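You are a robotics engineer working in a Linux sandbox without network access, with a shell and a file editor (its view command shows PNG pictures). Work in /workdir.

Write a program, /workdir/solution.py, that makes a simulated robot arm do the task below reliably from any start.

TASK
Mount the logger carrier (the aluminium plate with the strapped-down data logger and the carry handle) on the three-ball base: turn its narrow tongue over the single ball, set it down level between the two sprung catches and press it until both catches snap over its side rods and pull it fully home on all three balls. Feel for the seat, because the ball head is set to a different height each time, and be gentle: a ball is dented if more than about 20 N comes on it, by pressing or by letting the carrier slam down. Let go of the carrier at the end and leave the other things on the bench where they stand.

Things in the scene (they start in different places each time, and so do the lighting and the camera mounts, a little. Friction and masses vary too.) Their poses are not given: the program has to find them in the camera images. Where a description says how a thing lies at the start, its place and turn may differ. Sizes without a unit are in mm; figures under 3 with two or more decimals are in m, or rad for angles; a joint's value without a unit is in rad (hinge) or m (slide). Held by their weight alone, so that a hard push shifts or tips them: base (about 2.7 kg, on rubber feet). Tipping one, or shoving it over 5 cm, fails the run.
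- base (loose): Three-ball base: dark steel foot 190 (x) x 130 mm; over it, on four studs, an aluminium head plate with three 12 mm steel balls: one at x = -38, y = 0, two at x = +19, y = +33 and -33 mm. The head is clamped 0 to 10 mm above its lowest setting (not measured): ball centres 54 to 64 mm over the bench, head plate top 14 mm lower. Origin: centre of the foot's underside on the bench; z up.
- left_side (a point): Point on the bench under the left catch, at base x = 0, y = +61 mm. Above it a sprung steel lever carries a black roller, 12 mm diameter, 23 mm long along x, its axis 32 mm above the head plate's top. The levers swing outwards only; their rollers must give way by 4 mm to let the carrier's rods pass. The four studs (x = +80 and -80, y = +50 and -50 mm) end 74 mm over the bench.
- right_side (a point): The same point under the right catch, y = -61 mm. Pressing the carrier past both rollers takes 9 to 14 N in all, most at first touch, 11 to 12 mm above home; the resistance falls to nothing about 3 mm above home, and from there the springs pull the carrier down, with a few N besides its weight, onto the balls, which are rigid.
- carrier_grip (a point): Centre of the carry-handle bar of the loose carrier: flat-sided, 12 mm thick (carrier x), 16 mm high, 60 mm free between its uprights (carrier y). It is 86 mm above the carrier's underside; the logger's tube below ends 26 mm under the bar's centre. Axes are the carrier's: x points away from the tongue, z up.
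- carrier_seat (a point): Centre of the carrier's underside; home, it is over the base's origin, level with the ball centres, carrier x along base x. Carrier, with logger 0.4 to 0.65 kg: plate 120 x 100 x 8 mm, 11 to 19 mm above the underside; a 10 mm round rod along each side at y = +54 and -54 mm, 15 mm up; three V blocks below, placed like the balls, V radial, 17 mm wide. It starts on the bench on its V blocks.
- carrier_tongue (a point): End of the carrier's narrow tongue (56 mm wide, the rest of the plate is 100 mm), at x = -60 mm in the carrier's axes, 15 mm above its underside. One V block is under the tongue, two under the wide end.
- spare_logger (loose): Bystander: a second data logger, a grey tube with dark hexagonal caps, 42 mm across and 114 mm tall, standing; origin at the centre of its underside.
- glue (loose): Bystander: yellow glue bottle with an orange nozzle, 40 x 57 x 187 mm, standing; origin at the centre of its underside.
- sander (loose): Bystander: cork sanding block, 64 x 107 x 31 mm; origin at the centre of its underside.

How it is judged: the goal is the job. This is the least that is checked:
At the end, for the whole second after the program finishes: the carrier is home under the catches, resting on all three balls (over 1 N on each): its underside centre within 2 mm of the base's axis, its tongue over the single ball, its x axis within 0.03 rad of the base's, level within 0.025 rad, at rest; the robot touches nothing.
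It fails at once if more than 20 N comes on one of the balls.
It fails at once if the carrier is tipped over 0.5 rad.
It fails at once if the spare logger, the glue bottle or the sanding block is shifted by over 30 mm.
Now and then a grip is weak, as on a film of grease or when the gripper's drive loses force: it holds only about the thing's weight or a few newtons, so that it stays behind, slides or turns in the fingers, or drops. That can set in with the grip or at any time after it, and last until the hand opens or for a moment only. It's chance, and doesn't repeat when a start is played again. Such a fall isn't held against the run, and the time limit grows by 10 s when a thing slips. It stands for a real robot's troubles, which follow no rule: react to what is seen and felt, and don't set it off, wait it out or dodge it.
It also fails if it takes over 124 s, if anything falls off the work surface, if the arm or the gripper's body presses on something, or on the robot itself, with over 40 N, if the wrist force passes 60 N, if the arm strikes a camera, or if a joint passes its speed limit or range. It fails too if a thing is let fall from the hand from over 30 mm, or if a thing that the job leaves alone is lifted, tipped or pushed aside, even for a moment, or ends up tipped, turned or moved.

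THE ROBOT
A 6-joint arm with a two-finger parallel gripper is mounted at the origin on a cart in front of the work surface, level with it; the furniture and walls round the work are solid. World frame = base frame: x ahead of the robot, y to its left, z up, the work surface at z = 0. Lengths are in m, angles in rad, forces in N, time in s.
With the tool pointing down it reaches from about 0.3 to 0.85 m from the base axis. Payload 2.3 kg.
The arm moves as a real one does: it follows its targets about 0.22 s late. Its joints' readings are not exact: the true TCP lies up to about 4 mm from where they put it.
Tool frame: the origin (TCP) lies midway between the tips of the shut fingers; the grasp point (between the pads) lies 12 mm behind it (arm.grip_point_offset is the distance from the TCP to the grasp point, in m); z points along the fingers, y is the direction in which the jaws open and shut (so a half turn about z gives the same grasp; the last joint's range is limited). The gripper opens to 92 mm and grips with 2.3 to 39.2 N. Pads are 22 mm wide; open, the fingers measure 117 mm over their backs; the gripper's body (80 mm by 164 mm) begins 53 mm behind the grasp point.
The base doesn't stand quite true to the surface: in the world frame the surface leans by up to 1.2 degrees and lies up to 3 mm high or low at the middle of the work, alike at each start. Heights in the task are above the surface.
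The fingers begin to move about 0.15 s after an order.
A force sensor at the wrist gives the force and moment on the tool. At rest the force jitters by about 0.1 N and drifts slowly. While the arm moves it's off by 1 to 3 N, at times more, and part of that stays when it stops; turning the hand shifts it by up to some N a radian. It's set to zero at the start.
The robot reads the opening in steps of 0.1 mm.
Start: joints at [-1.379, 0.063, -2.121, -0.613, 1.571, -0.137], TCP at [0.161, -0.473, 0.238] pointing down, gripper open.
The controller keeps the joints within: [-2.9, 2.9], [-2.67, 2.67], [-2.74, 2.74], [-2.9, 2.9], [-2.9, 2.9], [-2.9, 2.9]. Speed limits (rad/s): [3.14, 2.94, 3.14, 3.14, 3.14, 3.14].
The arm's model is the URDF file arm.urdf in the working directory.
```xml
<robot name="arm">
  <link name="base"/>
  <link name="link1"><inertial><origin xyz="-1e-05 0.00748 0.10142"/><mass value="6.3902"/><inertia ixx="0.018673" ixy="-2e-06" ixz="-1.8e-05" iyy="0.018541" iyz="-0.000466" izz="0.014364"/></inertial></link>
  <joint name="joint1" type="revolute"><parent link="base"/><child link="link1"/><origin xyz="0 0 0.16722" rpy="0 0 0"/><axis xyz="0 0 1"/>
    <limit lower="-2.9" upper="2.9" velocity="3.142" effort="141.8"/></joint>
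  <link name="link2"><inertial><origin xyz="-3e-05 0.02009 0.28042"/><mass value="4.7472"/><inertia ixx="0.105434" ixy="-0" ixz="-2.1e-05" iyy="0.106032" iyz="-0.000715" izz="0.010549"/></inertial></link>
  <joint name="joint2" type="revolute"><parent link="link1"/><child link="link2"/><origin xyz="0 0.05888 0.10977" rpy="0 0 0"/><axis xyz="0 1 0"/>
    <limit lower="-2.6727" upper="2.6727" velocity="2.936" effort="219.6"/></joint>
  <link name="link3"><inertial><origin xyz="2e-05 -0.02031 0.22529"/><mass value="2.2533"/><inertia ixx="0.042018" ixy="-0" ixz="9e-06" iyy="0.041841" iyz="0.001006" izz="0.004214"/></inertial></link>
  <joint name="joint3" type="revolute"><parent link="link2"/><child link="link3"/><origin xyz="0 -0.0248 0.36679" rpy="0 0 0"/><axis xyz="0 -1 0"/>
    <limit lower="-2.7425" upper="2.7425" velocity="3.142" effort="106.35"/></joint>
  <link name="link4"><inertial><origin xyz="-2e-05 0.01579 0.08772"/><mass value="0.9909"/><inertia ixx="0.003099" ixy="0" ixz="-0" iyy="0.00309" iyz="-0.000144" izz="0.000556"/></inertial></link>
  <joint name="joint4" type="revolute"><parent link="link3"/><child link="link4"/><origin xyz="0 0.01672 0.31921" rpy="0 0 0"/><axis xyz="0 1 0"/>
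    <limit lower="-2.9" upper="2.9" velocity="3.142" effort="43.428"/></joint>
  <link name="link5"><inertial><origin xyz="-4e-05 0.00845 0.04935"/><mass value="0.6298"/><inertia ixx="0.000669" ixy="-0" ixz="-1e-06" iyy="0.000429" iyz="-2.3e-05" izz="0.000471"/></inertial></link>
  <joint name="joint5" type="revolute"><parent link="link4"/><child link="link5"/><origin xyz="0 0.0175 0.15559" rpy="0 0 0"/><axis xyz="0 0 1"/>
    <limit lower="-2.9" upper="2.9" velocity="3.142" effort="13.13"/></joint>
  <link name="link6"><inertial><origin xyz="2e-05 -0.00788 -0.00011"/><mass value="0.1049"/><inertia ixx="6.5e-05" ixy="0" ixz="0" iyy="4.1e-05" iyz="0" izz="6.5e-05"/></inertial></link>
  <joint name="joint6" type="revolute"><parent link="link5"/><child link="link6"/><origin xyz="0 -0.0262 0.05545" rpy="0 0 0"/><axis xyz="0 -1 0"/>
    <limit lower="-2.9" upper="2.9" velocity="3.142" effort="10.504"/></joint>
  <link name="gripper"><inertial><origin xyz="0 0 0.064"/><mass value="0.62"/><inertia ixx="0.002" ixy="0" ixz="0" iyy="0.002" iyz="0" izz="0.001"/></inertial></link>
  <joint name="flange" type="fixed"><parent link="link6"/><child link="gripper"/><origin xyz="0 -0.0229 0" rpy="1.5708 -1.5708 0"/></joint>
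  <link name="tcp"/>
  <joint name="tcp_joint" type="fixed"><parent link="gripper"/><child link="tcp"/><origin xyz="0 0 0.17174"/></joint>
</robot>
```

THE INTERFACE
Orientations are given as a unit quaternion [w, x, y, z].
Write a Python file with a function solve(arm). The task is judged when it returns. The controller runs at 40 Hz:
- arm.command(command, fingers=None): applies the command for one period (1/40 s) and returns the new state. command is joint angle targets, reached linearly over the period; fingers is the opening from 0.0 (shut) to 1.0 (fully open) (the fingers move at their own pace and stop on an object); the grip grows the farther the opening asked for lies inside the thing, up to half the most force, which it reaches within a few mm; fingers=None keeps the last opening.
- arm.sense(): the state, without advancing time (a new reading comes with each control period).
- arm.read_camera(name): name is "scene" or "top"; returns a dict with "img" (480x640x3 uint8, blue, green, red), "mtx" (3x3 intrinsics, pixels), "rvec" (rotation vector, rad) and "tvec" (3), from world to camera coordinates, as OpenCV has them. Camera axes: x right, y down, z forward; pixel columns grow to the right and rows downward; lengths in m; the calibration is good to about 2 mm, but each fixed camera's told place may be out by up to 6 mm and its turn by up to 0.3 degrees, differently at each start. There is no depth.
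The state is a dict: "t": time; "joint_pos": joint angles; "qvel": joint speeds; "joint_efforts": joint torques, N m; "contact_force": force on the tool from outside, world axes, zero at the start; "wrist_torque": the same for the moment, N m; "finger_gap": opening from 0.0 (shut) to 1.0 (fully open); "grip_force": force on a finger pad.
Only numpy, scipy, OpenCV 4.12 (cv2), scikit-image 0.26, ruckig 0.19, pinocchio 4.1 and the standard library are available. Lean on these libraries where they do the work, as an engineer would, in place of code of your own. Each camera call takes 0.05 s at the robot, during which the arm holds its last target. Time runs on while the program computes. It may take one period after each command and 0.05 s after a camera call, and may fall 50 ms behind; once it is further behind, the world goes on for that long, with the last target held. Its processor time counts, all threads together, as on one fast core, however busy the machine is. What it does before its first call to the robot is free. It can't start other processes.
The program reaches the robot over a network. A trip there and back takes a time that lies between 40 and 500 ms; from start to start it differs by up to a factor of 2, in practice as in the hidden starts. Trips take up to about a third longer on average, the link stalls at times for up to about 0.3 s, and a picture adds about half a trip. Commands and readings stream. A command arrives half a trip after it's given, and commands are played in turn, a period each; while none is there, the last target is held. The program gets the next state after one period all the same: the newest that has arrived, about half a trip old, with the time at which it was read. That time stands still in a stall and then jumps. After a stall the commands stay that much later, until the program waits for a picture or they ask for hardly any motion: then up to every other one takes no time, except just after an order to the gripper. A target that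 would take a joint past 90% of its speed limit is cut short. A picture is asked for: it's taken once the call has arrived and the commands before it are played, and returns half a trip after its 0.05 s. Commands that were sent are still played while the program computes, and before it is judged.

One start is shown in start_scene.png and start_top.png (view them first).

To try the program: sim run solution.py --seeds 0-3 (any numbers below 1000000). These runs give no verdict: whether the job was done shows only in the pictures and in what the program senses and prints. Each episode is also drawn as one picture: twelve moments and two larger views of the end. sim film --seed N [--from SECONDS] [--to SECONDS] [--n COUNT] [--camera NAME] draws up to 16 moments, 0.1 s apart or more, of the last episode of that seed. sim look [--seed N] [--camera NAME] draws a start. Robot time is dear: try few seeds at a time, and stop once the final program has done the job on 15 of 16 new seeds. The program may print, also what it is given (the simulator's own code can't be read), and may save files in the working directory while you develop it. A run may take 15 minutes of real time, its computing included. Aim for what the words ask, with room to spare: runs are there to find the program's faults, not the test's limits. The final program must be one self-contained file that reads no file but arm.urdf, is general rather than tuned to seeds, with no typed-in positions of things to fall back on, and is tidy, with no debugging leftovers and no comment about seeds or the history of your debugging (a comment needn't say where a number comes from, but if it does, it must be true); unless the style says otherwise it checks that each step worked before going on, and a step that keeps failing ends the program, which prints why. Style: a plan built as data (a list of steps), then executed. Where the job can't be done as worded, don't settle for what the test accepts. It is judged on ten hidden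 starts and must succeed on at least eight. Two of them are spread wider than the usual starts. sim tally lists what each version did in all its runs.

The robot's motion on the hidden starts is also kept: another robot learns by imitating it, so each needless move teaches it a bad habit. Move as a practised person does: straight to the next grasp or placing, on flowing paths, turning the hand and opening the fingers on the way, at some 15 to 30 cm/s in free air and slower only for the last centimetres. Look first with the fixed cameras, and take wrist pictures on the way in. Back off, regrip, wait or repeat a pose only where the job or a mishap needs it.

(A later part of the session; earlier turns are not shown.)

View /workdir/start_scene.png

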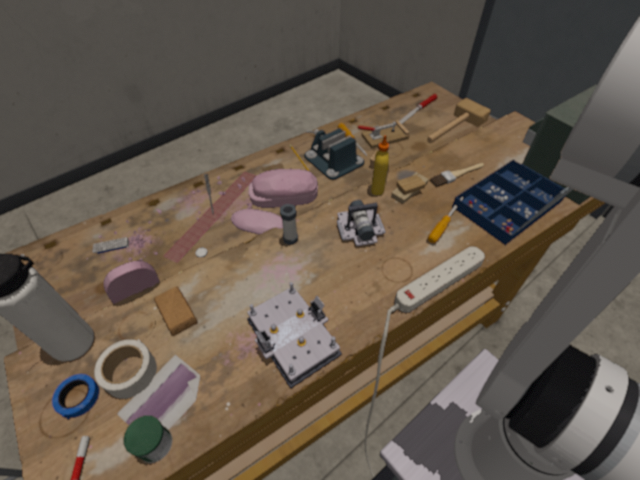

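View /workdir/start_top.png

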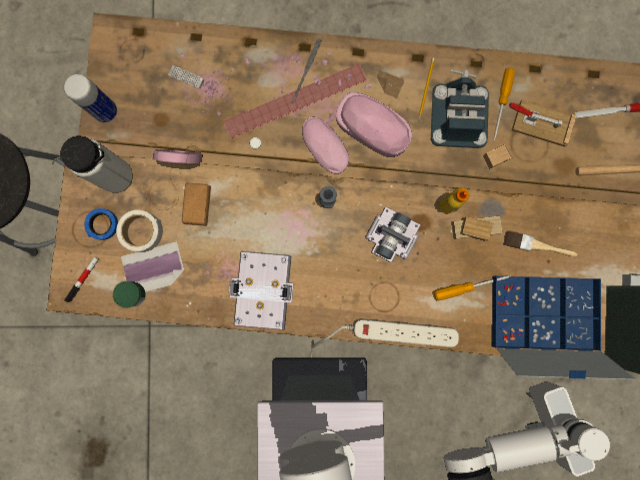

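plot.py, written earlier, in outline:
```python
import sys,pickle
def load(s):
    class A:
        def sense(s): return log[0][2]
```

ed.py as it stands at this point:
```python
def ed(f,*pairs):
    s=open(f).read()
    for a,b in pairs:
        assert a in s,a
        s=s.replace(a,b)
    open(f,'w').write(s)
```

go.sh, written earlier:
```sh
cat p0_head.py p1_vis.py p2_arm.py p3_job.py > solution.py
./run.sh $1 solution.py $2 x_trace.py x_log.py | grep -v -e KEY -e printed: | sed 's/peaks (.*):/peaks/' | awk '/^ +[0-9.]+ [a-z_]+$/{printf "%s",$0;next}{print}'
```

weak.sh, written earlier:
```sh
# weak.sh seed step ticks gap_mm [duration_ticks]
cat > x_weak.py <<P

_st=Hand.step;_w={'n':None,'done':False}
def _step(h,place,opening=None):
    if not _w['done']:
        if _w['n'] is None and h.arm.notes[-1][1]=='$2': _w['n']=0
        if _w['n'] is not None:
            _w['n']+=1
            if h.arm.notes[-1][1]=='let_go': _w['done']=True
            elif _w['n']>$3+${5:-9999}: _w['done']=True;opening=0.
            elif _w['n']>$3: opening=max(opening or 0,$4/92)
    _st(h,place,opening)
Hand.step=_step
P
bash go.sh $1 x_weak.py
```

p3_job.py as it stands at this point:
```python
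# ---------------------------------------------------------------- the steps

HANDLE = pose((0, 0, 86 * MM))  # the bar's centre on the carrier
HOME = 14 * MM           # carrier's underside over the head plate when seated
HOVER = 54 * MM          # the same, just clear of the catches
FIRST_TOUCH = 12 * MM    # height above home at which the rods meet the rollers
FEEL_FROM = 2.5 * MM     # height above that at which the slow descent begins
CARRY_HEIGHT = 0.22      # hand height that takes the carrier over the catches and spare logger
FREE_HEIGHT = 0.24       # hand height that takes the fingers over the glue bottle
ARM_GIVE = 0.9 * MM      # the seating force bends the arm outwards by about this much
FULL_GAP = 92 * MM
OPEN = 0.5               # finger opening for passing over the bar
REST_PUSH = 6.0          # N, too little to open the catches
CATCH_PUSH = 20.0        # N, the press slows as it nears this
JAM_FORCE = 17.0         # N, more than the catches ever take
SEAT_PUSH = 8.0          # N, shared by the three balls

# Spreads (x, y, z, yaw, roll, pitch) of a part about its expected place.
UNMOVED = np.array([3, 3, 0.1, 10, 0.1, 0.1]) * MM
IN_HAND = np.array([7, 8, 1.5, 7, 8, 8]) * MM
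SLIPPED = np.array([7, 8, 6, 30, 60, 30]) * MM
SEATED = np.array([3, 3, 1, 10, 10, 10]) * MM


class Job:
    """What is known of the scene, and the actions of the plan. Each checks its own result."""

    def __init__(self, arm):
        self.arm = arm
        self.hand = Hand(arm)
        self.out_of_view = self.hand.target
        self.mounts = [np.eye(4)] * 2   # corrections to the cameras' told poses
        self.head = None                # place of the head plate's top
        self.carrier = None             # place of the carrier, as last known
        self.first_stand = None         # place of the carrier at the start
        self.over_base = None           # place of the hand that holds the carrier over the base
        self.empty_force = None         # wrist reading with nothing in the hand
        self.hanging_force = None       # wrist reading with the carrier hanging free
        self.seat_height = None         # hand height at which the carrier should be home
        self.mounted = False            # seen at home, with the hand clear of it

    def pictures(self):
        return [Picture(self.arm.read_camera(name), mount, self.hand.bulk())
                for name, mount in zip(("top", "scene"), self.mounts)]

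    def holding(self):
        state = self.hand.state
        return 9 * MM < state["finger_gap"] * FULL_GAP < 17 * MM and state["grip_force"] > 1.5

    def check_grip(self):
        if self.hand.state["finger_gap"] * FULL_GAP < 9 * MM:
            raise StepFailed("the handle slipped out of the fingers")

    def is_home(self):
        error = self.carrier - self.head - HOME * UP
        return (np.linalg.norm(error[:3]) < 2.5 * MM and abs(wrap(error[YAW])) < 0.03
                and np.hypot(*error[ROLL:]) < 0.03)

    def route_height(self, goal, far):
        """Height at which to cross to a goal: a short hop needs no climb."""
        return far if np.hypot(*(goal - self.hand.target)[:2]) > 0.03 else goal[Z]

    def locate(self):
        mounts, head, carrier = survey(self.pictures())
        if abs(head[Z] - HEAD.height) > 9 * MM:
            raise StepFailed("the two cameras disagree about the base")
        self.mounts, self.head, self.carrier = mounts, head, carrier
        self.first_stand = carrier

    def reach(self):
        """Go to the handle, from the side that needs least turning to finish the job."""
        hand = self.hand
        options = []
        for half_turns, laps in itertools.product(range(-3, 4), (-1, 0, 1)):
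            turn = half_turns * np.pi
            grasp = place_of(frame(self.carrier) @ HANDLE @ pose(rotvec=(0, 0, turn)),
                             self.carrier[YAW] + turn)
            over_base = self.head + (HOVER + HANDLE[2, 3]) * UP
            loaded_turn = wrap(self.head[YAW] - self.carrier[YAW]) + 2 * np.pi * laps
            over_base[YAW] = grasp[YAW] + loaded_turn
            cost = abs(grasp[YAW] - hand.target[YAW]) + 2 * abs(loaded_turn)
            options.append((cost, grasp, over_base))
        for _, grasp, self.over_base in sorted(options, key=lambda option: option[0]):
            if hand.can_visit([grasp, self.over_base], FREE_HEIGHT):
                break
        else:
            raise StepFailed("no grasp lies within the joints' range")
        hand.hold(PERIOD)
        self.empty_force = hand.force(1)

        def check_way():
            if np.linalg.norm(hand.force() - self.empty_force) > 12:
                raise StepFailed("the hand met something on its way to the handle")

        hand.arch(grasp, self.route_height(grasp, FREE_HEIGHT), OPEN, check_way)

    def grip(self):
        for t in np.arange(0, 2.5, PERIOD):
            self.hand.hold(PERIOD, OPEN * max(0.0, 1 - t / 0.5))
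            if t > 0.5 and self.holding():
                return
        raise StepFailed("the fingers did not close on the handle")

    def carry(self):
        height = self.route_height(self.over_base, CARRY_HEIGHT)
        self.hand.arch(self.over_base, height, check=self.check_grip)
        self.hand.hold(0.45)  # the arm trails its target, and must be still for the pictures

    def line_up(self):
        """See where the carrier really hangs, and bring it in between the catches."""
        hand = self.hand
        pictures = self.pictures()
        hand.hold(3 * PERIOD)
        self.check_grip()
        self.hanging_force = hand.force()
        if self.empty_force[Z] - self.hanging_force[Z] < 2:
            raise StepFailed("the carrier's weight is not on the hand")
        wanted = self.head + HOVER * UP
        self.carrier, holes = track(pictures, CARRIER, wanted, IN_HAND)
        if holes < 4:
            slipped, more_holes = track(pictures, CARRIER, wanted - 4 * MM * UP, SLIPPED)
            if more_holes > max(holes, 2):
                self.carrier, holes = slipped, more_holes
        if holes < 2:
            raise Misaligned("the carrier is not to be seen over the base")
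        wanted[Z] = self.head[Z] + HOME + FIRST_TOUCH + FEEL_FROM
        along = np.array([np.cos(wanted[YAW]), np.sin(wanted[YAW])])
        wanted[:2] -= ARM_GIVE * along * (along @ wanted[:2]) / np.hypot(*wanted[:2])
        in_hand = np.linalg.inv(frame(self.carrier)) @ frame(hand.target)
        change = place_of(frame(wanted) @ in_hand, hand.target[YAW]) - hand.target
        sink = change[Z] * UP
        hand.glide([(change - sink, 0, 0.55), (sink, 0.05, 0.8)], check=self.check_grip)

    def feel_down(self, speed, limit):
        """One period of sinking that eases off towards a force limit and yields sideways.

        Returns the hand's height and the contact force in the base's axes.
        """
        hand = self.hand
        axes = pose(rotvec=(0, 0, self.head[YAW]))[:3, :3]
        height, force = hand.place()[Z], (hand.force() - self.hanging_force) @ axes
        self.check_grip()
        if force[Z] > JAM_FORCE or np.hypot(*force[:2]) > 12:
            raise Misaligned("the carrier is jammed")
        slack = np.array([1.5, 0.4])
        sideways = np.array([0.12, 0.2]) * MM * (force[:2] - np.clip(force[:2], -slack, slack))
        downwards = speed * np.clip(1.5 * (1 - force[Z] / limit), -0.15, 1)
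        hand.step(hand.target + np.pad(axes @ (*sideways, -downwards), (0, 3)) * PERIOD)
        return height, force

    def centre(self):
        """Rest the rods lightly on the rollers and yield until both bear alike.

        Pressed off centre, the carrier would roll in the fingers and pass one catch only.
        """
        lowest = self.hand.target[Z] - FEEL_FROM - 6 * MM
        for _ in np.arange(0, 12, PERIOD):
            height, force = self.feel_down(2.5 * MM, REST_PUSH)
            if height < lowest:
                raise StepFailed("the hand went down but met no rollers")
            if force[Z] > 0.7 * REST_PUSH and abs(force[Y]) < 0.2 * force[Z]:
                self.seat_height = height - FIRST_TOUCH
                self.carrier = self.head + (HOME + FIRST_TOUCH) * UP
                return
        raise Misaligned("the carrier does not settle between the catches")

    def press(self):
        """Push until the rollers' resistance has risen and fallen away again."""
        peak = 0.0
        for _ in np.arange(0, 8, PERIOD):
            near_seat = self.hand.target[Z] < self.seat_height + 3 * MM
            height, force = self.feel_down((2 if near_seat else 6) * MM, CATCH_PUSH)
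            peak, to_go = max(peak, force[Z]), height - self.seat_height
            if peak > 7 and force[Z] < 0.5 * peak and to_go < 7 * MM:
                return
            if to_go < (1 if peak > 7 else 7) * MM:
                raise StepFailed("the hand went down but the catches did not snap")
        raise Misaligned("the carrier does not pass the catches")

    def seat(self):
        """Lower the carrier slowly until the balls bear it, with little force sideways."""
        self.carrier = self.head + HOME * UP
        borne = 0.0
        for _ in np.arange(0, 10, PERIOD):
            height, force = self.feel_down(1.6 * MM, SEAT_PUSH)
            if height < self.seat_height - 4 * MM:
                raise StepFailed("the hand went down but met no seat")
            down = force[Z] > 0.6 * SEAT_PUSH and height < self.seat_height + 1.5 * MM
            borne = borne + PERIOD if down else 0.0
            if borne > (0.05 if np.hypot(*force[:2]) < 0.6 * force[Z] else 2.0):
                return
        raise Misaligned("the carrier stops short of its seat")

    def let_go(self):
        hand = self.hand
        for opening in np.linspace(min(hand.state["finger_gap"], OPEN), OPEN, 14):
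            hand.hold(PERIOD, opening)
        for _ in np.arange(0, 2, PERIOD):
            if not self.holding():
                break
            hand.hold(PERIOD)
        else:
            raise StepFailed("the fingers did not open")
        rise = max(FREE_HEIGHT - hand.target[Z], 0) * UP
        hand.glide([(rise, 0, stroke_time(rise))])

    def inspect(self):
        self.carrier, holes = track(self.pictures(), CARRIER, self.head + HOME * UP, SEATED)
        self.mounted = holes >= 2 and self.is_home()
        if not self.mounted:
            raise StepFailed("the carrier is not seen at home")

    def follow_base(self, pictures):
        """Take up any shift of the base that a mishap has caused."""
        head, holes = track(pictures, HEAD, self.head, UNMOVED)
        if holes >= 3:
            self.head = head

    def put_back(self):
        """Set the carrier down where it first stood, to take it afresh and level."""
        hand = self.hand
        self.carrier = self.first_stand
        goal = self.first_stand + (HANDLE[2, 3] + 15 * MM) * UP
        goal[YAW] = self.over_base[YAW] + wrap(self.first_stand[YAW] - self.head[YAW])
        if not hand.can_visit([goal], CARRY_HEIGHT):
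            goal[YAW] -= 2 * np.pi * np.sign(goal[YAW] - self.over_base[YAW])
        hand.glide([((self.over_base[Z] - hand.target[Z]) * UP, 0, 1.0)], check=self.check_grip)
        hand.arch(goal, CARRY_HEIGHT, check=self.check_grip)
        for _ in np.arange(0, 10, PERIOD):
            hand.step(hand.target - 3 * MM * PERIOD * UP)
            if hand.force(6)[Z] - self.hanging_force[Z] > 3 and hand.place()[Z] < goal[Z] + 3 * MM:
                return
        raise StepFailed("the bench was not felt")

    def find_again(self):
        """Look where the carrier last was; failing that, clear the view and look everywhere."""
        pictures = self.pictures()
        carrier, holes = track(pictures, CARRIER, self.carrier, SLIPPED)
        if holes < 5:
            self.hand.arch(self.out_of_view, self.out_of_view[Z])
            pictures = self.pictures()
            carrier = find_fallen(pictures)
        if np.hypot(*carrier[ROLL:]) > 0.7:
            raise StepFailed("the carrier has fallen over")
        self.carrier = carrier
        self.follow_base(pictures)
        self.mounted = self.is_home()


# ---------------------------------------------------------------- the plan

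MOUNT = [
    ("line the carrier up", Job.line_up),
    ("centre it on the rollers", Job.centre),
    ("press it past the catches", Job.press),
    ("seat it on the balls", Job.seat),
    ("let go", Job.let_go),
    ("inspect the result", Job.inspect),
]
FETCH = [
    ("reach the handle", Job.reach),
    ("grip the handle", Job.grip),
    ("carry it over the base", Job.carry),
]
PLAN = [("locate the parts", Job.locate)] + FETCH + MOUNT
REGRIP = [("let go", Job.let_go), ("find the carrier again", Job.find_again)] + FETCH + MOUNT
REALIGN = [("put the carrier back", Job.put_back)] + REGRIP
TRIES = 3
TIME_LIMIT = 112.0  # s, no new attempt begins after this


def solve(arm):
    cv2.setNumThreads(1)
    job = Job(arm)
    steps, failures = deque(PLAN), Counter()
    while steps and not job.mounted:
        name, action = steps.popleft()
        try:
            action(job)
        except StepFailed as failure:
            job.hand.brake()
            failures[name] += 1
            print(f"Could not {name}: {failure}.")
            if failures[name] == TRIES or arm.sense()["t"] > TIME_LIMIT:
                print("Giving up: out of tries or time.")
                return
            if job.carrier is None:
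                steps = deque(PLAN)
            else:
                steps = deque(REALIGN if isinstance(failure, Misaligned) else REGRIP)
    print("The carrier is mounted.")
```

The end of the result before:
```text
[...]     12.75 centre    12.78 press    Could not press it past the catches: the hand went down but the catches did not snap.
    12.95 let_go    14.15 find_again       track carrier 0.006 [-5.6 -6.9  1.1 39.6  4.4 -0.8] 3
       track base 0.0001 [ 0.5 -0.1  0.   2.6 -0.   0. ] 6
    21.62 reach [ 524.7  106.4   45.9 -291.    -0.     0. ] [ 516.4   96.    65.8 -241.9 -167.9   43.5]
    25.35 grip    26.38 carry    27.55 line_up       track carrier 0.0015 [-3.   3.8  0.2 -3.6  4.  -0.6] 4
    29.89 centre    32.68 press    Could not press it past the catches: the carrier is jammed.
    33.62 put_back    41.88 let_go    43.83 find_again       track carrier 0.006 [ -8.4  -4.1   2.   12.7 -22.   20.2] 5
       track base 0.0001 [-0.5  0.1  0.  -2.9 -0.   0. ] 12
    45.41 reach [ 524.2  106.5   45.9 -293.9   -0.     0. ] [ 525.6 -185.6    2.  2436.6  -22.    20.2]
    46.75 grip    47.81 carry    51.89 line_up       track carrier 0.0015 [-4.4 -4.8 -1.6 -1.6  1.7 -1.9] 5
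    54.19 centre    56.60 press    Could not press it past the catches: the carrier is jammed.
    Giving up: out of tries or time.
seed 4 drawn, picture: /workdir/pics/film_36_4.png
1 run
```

```bash
cd /workdir; cat > t7.py <<'E'
from plot import *
T=[]
for s,ks in(('10',(-2,-1)),('4',(6,7)),('9',(-2,-1))):
    d=load(s);head=d['notes'][1][2]/1e3
    for k in ks:
        p=Picture(d['pics'][k][2]);T.append(cv2.resize(cv2.getRectSubPix(p.bgr,(110,110),tuple(p.project(frame(head),np.array([0,0,.03])).round()+.5)),None,fx=5,fy=5,interpolation=cv2.INTER_CUBIC))
cv2.imwrite('cmp.png',np.vstack([np.hstack(T[::2]),np.hstack(T[1::2])]).clip(0,255).astype('u1'))
for s,k in(('11',0),('4',2)):
    d=load(s);head=d['notes'][1][2]/1e3;Rm=frame(head)[:3,:3];a=[m[0] for m in d['notes'] if m[1]=='press'][k];F0=d['F'][a-60:a-40].mean(0);T0=d['T'][a-60:a-40].mean(0);print(s)
    for j in range(a-35,min(a+85,len(d['F'])),6):
        F=(d['F'][j]-F0)@Rm;print(j-a,round(d['M'][j,2]-head[2]*1e3-100,1),F,(d['T'][j]-T0)@Rm+np.cross([0,0,.16],F))
E
python3 t7.py; for s in 4 9 10 11; do cp data/r$s.pkl data/rw$s.pkl; done
```

View /workdir/cmp.png

```text
11
-35 13.2 [ 0.22  1.21 -1.30] [ 0.21 -0.05  0.01]
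-29 12.2 [-0.03 -1.10 -3.08] [ 0.23 -0.04 -0.01]
-23 12.1 [-0.06 -1.16 -2.42] [ 0.15 -0.02  0.00]
-17 12.1 [-0.31 -1.04 -2.83] [ 0.18 -0.01  0.00]
-11 12.1 [-0.63 -1.43 -1.83] [0.18 0.02 0.00]
-5 11.9 [-0.47 -2.44 -0.74] [0.13 0.06 0.01]
1 11.9 [-0.56 -3.67 -0.14] [0.10 0.08 0.01]
7 11.9 [-0.76 -5.13  0.86] [0.07 0.06 0.02]
13 11.8 [-0.97 -6.97  3.29] [0.04 0.07 0.03]
19 11.7 [-0.85 -7.97  5.00] [0.01 0.07 0.04]
25 11.6 [-1.22 -8.15  6.00] [-0.01  0.05  0.04]
31 10.8 [ 0.06 -5.29  1.68] [ 0.07 -0.05 -0.02]
37 10.3 [-2.71 -6.31  7.38] [-0.04  0.17 -0.13]
43 10.3 [-4.38 -6.68  9.44] [-0.17  0.24 -0.17]
49 10.1 [-5.14 -6.59 11.41] [-0.19  0.30 -0.23]
55 9.8 [-5.11 -5.47 11.60] [-0.12  0.34 -0.30]
61 9.1 [-4.01 -6.24 12.36] [-0.15  0.37 -0.33]
67 8.9 [-4.62 -7.69 14.20] [-0.15  0.34 -0.34]
73 8.7 [-4.29 -8.09 14.65] [-0.17  0.33 -0.34]
79 8.6 [-4.14 -8.21 15.05] [-0.16  0.29 -0.37]
4
-35 14.8 [0.03 1.32 1.63] [-0.01  0.02 -0.02]
-29 14.6 [-0.03  2.21  3.20] [ 0.02  0.02 -0.01]
-23 14.3 [0.14 3.26 4.15] [0.08 0.03 0.00]
-17 13.9 [0.39 4.37 4.86] [0.15 0.05 0.00]
-11 13.6 [0.07 3.09 7.51] [0.14 0.05 0.01]
-5 13.4 [0.03 2.06 9.34] [0.20 0.05 0.00]
1 13.1 [ 0.40  0.61 10.98] [ 0.22  0.02 -0.03]
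7 13.0 [ 0.47  0.44 11.28] [ 0.24  0.02 -0.02]
13 12.9 [ 0.77  0.37 10.89] [ 0.25  0.00 -0.00]
19 12.9 [ 0.80  0.46 10.97] [ 0.24 -0.02 -0.01]
25 12.8 [ 0.76  0.04 10.82] [ 0.26 -0.02 -0.02]
31 12.4 [ 0.97 -0.50  9.98] [ 0.27 -0.00 -0.02]
37 11.0 [ 0.34 -5.12 10.31] [ 0.04 -0.07 -0.02]
43 10.4 [ 0.27 -5.99 11.65] [ 0.06  0.00 -0.01]
49 9.9 [ 0.43 -6.66 11.88] [ 0.08  0.05 -0.01]
55 9.4 [ 0.32 -6.65 12.37] [0.02 0.05 0.01]
61 9.2 [-2.08 -8.17 16.77] [ 0.02  0.20 -0.00]
```

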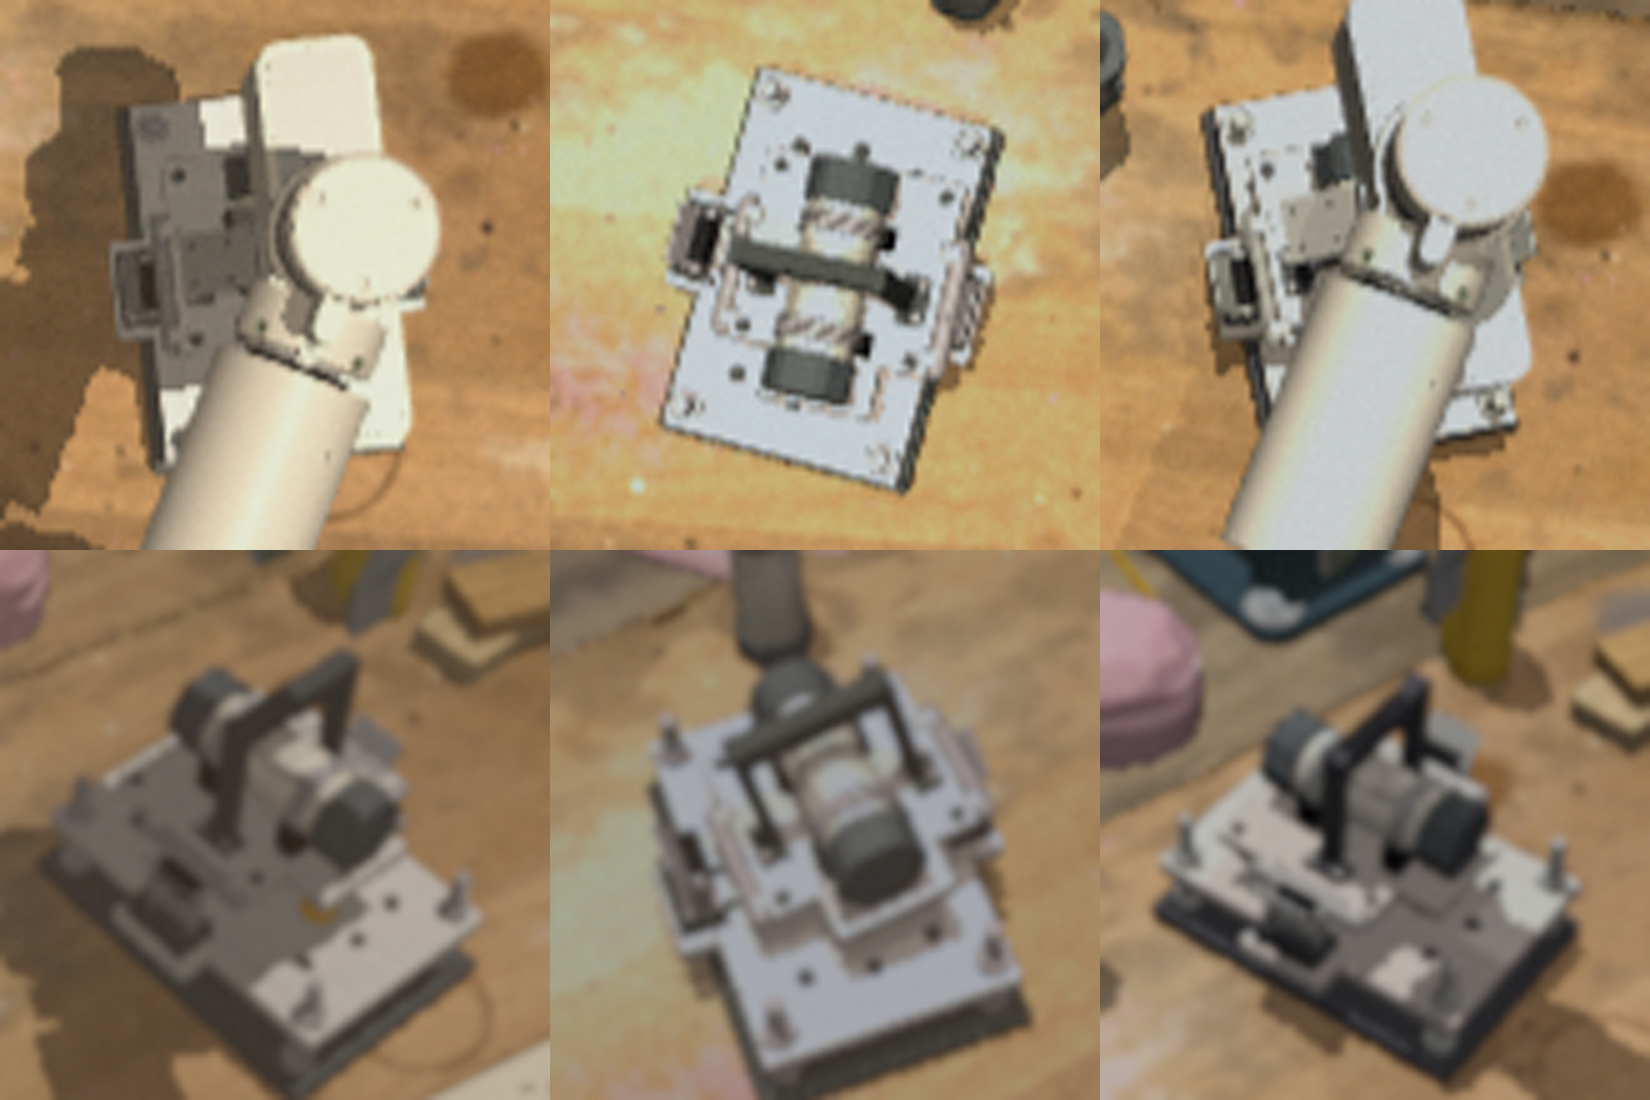

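```bash
cd /workdir; python3 - <<'E'
from ed import ed
s=open('p3_job.py').read()
a=s.index('    def inspect');b=s.index('    def follow_base')
s=s[:a]+'''    def on_base(self, pictures):
        """The better fit of the carrier on top of the rollers or at home, and its hole count."""
        return max((track(pictures, CARRIER, self.head + height * UP, SEATED)
                    for height in (HOME + FIRST_TOUCH, HOME)), key=lambda fit: fit[1])

    def inspect(self):
        self.carrier, holes = self.on_base(self.pictures())
        self.mounted = holes >= 2 and self.is_home()
        if not self.mounted:
            raise StepFailed("the carrier is not seen at home")

'''+s[b:]
a=s.index('    def find_again');b=s.index('\n\n# ---------------------------------------------------------------- the plan')
s=s[:a]+'''    def find_again(self):
        """Look where the carrier last was; failing that, clear the view and look everywhere."""
        pictures = self.pictures()
        self.follow_base(pictures)
        carrier, holes = (track(pictures, CARRIER, self.carrier, STANDING)
                          if on_bench(self.carrier) else self.on_base(pictures))
        if holes < 4:
            self.hand.arch(self.out_of_view, self.out_of_view[Z])
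            pictures = self.pictures()
            self.follow_base(pictures)
            carrier, holes = self.on_base(pictures)
            if holes < 5:
                carrier = find_fallen(pictures)
        if on_bench(carrier):
            carrier, _ = refine(pictures, CARRIER, carrier, carrier * (1, 1, 0, 1, 0, 0), STANDING)
        if np.hypot(*carrier[ROLL:]) > 0.7:
            raise StepFailed("the carrier has fallen over")
        self.carrier = carrier
        self.mounted = self.is_home()
'''+s[b:]
open('p3_job.py','w').write(s)
ed('p3_job.py',('''SEATED = np.array([3, 3, 1, 10, 10, 10]) * MM
''','''STANDING = np.array([7, 7, 0.1, 30, 0.1, 0.1]) * MM
SEATED = np.array([1.5, 1.5, 0.7, 8, 8, 8]) * MM


def on_bench(carrier):
    return carrier[Z] < 4 * MM and np.hypot(*carrier[ROLL:]) < 0.07
'''),
('''        wanted = self.head + HOVER * UP
''','''        if not on_bench(self.carrier):
            raise Misaligned("it was not taken from level ground, so it may hang aslant")
        wanted = self.head + HOVER * UP
'''),
('SEAT_PUSH = 8.0          # N, shared by the three balls',"SEAT_PUSH = 3.0          # N besides the carrier's weight, shared by the three balls"),
('''        borne = 0.0
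''','''        weight = self.empty_force[Z] - self.hanging_force[Z]
        borne = 0.0
'''),('1.6 * MM, SEAT_PUSH','1.5 * MM, weight + SEAT_PUSH'),('force[Z] > 0.6 * SEAT_PUSH','force[Z] > weight + 1'),
('''            if peak > 7 and force''','''            if abs(force[Y]) > 5:
                raise Misaligned("only one catch is giving way")
            if peak > 7 and force'''),
('''        hand.hold(PERIOD)
        self.empty_force''','''        hand.hold(PERIOD)
        self.empty_force'''),('TRIES = 3','TRIES = 4'))
ed('x_trace.py',("        r=f(job)\n","""        i0=len(job.arm.log)
        r=f(job)
        if f.__name__=='line_up': job.T0=job.arm.log[i0+2][2]['wrist_torque']
        if f.__name__=='press':
            R=frame(job.head)[:3,:3];F=np.array([l[2]['contact_force']-BENCH[:3,:3]@job.hanging_force for l in job.arm.log[i0:]])@R;M=np.array([l[2]['wrist_torque']-job.T0 for l in job.arm.log[i0:]])@R+np.cross([0,0,.16],F)
            print('   press peak %.1f Fy %.1f..%.1f Mx %.2f..%.2f'%(F[:,2].max(),F[:,1].min(),F[:,1].max(),*np.percentile(M[:,0],[10,90])))
"""))
E
bash weak.sh 10 press 0 12.6; bash go.sh 20-25
```

```text
seed 10: ran (62.38 s, 0.93 s of it while the program computed)
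  peaks {'wrist_N': 14.04, 'joint_speed': 0.32}
    0.00 locate    2.04 reach [ 499.8 -130.5   49.8   74.4    0.     0. ] [530.5  62.1   0.  291.1   0.    0. ]
    5.69 grip    6.72 carry    9.18 line_up       track carrier 0.0015 [-1.6 -0.8 -0.4 -1.1 -0.4  0.1] 4
    11.47 centre    13.78 press       press peak 12.6 Fy -1.2..0.3 Mx -0.02..0.05
    15.17 seat    Could not seat it on the balls: the hand went down but met no seat.
    24.88 let_go    26.18 find_again       track base 0.0001 [ 0.4 -0.1  0.  -2.7  0.  -0. ] 4
       track carrier 0.0007 [-0.8 -0.5 -0.3  1.5 -1.4  2.2] 4
       track carrier 0.0007 [-0.3 -1.1  0.  -1.   0.7 -0.3] 2
    27.48 reach [ 500.2 -130.6   49.8   71.6    0.    -0. ] [ 499.3 -131.1   75.5   73.1   -1.4    2.2]
    28.52 grip    29.53 carry    30.64 line_up    Could not line the carrier up: it was not taken from level ground, so it may hang aslant.
    32.06 put_back    40.39 let_go    42.27 find_again       track base 0.0001 [-0.4  0.1  0.   2.   0.  -0. ] 12
       track carrier 0.0001 [ 1.2  0.   0.  -5.7  0.  -0. ] 4
    43.60 reach [ 499.8 -130.5   49.8   73.7    0.    -0. ] [531.7  62.2   0.  285.2   0.    0. ]
    44.95 grip    45.98 carry    48.44 line_up       track carrier 0.0015 [-1.6 -0.1 -0.7  1.3 -0.8  0.1] 4
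    50.71 centre    53.08 press       press peak 12.7 Fy -1.4..1.2 Mx -0.11..-0.01
    54.69 seat       seat: touch-based -0.3 felt -0.3 [1.3 0.6 7.7] w [-0.1 -0.1  5.1]
    57.96 let_go    59.49 inspect       track carrier 0.0007 [-0.5  0.5 -0.  -1.  -0.4 -0.2] 2
       track carrier 0.0007 [-0.3 -0.2 -0.2 -2.4 -0.9  1.5] 4
    The carrier is mounted.
seed 10 drawn, picture: /workdir/pics/film_37_10.png
1 run
seed 20: ran (25.17 s, 0.92 s of it while the program computed)
  peaks {'wrist_N': 12.54, 'joint_speed': 0.65}
    0.00 locate    2.23 reach [ 537.6 -161.8   45.6   19.     0.     0. ] [  456.6   275.7     0.  -1726.1     0.      0. ]
    6.52 grip    7.62 carry    11.13 line_up       track carrier 0.0015 [-3.6 -7.4 -0.3 -1.9 -0.3 -3. ] 4
    13.59 centre    15.64 press       press peak 12.7 Fy -0.6..1.1 Mx -0.14..-0.02
    17.11 seat       seat: touch-based 0.4 felt 0.5 [-3.5  0.5  7.6] w [-0.   2.7  5.2]
    20.45 let_go    22.08 inspect       track carrier 0.0007 [-0.6  0.9 -0.  -1.4 -0.7 -0.2] 2
       track carrier 0.0007 [-0.3 -0.3  0.2 -3.4  1.3 -2.9] 4
    The carrier is mounted.
seed 21: ran (24.61 s, 1.05 s of it while the program computed)
  peaks {'wrist_N': 8.44, 'joint_speed': 0.59}
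    0.00 locate    2.20 reach [ 618.2  105.1   48.3 -288.     0.     0. ] [  570.8  -146.      0.  -2498.9     0.      0. ]
    5.31 grip    6.38 carry    9.28 line_up       track carrier 0.0015 [ 1.3 -4.4  0.9 -0.7  1.  -0.6] 5
    11.59 centre    14.87 press       press peak 12.2 Fy -2.2..0.2 Mx -0.16..-0.09
    16.53 seat       seat: touch-based -2.7 felt -1.8 [ 2.4 -0.5  7. ] w [ 0.6 -0.   4.9]
    20.09 let_go    21.68 inspect       track carrier 0.0007 [-0.8 -0.5 -0.   1.   0.6  0. ] 2
       track carrier 0.0007 [-0.1 -0.  -0.3  3.7 -1.9 -0.9] 5
    The carrier is mounted.
seed 22: ran (24.58 s, 0.96 s of it while the program computed)
  peaks {'wrist_N': 9.9, 'joint_speed': 0.58}
    0.00 locate    2.17 reach [ 527.5 -109.    46.6  103.6    0.     0. ] [ 594.8  149.2    0.  2308.3    0.     0. ]
    6.29 grip    7.54 carry    10.42 line_up       track carrier 0.0015 [-4.6 -7.1 -0.9 -0.8 -1.   1. ] 3
       track carrier 0.006 [-4.4 -7.   1.8 -1.6 14.7  4.3] 3
    12.87 centre    15.11 press       press peak 12.8 Fy -0.5..1.0 Mx -0.13..-0.01
    16.72 seat       seat: touch-based 0.3 felt 0.3 [1.3 1.2 6.3] w [ 0.1 -0.   3.9]
    19.91 let_go    21.50 inspect       track carrier 0.0007 [-0.9  0.5 -0.   1.9 -0.4 -0.3] 1
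       track carrier 0.0007 [-0.3  0.4 -0.  -1.5 -0.4 -0.6] 3
    The carrier is mounted.
seed 23: ran (24.34 s, 0.84 s of it while the program computed)
  peaks {'wrist_N': 10.43, 'joint_speed': 0.28}
    0.00 locate    1.98 reach [ 498.   299.8   45.5 -273.1    0.     0. ] [  509.6   -91.4     0.  -1751.9     0.      0. ]
    5.07 grip    6.11 carry    9.22 line_up       track carrier 0.0015 [ 0.7 -2.6  0.2 -3.9  0.5  0. ] 5
    11.50 centre    14.82 press       press peak 12.7 Fy -2.3..1.3 Mx -0.03..0.03
    16.64 seat       seat: touch-based -2.0 felt -1.3 [-0.4 -1.2  8. ] w [ 2.6 -0.3  5.2]
    19.90 let_go    21.45 inspect       track carrier 0.0007 [-0.7 -1.1 -0.1  0.2  1.  -0.3] 2
       track carrier 0.0007 [-0.3  0.4 -0.1 -1.8  1.2  0.9] 5
    The carrier is mounted.
seed 24: ran (46.93 s, 0.96 s of it while the program computed)
  peaks {'wrist_N': 10.21, 'joint_speed': 0.68}
    0.00 locate    1.85 reach [ 515.5 -168.7   49.3    6.7    0.     0. ] [  564.    222.      0.  -3137.4     0.      0. ]
    6.12 grip    7.05 carry    11.57 line_up       track carrier 0.0015 [-3.8  7.  -1.6 -0.3 -2.   1.4] 4
    13.53 centre    14.56 press    Could not press it past the catches: only one catch is giving way.
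    15.32 put_back    23.68 let_go    25.58 find_again       track base 0.0001 [ 0.1 -0.1  0.  -1.6 -0.  -0. ] 11
       track carrier 0.0001 [-2.8  0.7  0.  -0.5 -0.  -0. ] 5
    26.80 reach [ 515.5 -168.8   49.3    5.1   -0.    -0. ] [  561.2   222.7     0.  -3137.9    -0.     -0. ]
    28.14 grip    29.07 carry    33.59 line_up       track carrier 0.0015 [-3.8  6.1 -1.3 -1.7 -1.7  2. ] 4
    35.52 centre    37.77 press       press peak 12.7 Fy -0.4..1.3 Mx -0.07..0.00
    39.21 seat       seat: touch-based 0.4 felt 0.4 [2.1 0.3 7.9] w [-0.7  0.4  5.4]
    42.90 let_go    44.35 inspect       track carrier 0.0007 [-0.4  2.  -0.1 -1.2 -1.4 -0.2] 2
       track carrier 0.0007 [-0.1  0.8  0.1 -0.4  0.3  2.2] 4
    The carrier is mounted.
seed 25: ran (22.29 s, 0.96 s of it while the program computed)
  peaks {'wrist_N': 11.87, 'joint_speed': 0.58}
    0.00 locate    2.17 reach [512.  191.1  42.8 -94.2   0.    0. ] [  514.6  -129.1     0.  -2492.4     0.      0. ]
    5.14 grip    6.22 carry    9.16 line_up       track carrier 0.0015 [-6.1 -2.7 -3.7  3.  -1.3  0.5] 5
    11.55 centre    12.85 press       press peak 12.5 Fy -0.5..1.5 Mx -0.03..0.06
    14.38 seat       seat: touch-based 5.6 felt 5.6 [-3.6 -0.3  8. ] w [ 0.1 -0.2  5.3]
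    17.73 let_go    19.29 inspect       track carrier 0.0007 [ 0.1 -0.3 -0.  -1.2  0.3  0.4] 2
       track carrier 0.0007 [ 0.3  0.3 -0.2  0.1 -1.8  1.5] 5
    The carrier is mounted.
seed 20 drawn, picture: /workdir/pics/film_43_20.png
seed 21 drawn, picture: /workdir/pics/film_43_21.png
seed 22 drawn, picture: /workdir/pics/film_43_22.png
seed 23 drawn, picture: /workdir/pics/film_43_23.png
seed 24 drawn, picture: /workdir/pics/film_43_24.png
seed 25 drawn, picture: /workdir/pics/film_43_25.png
6 run
```

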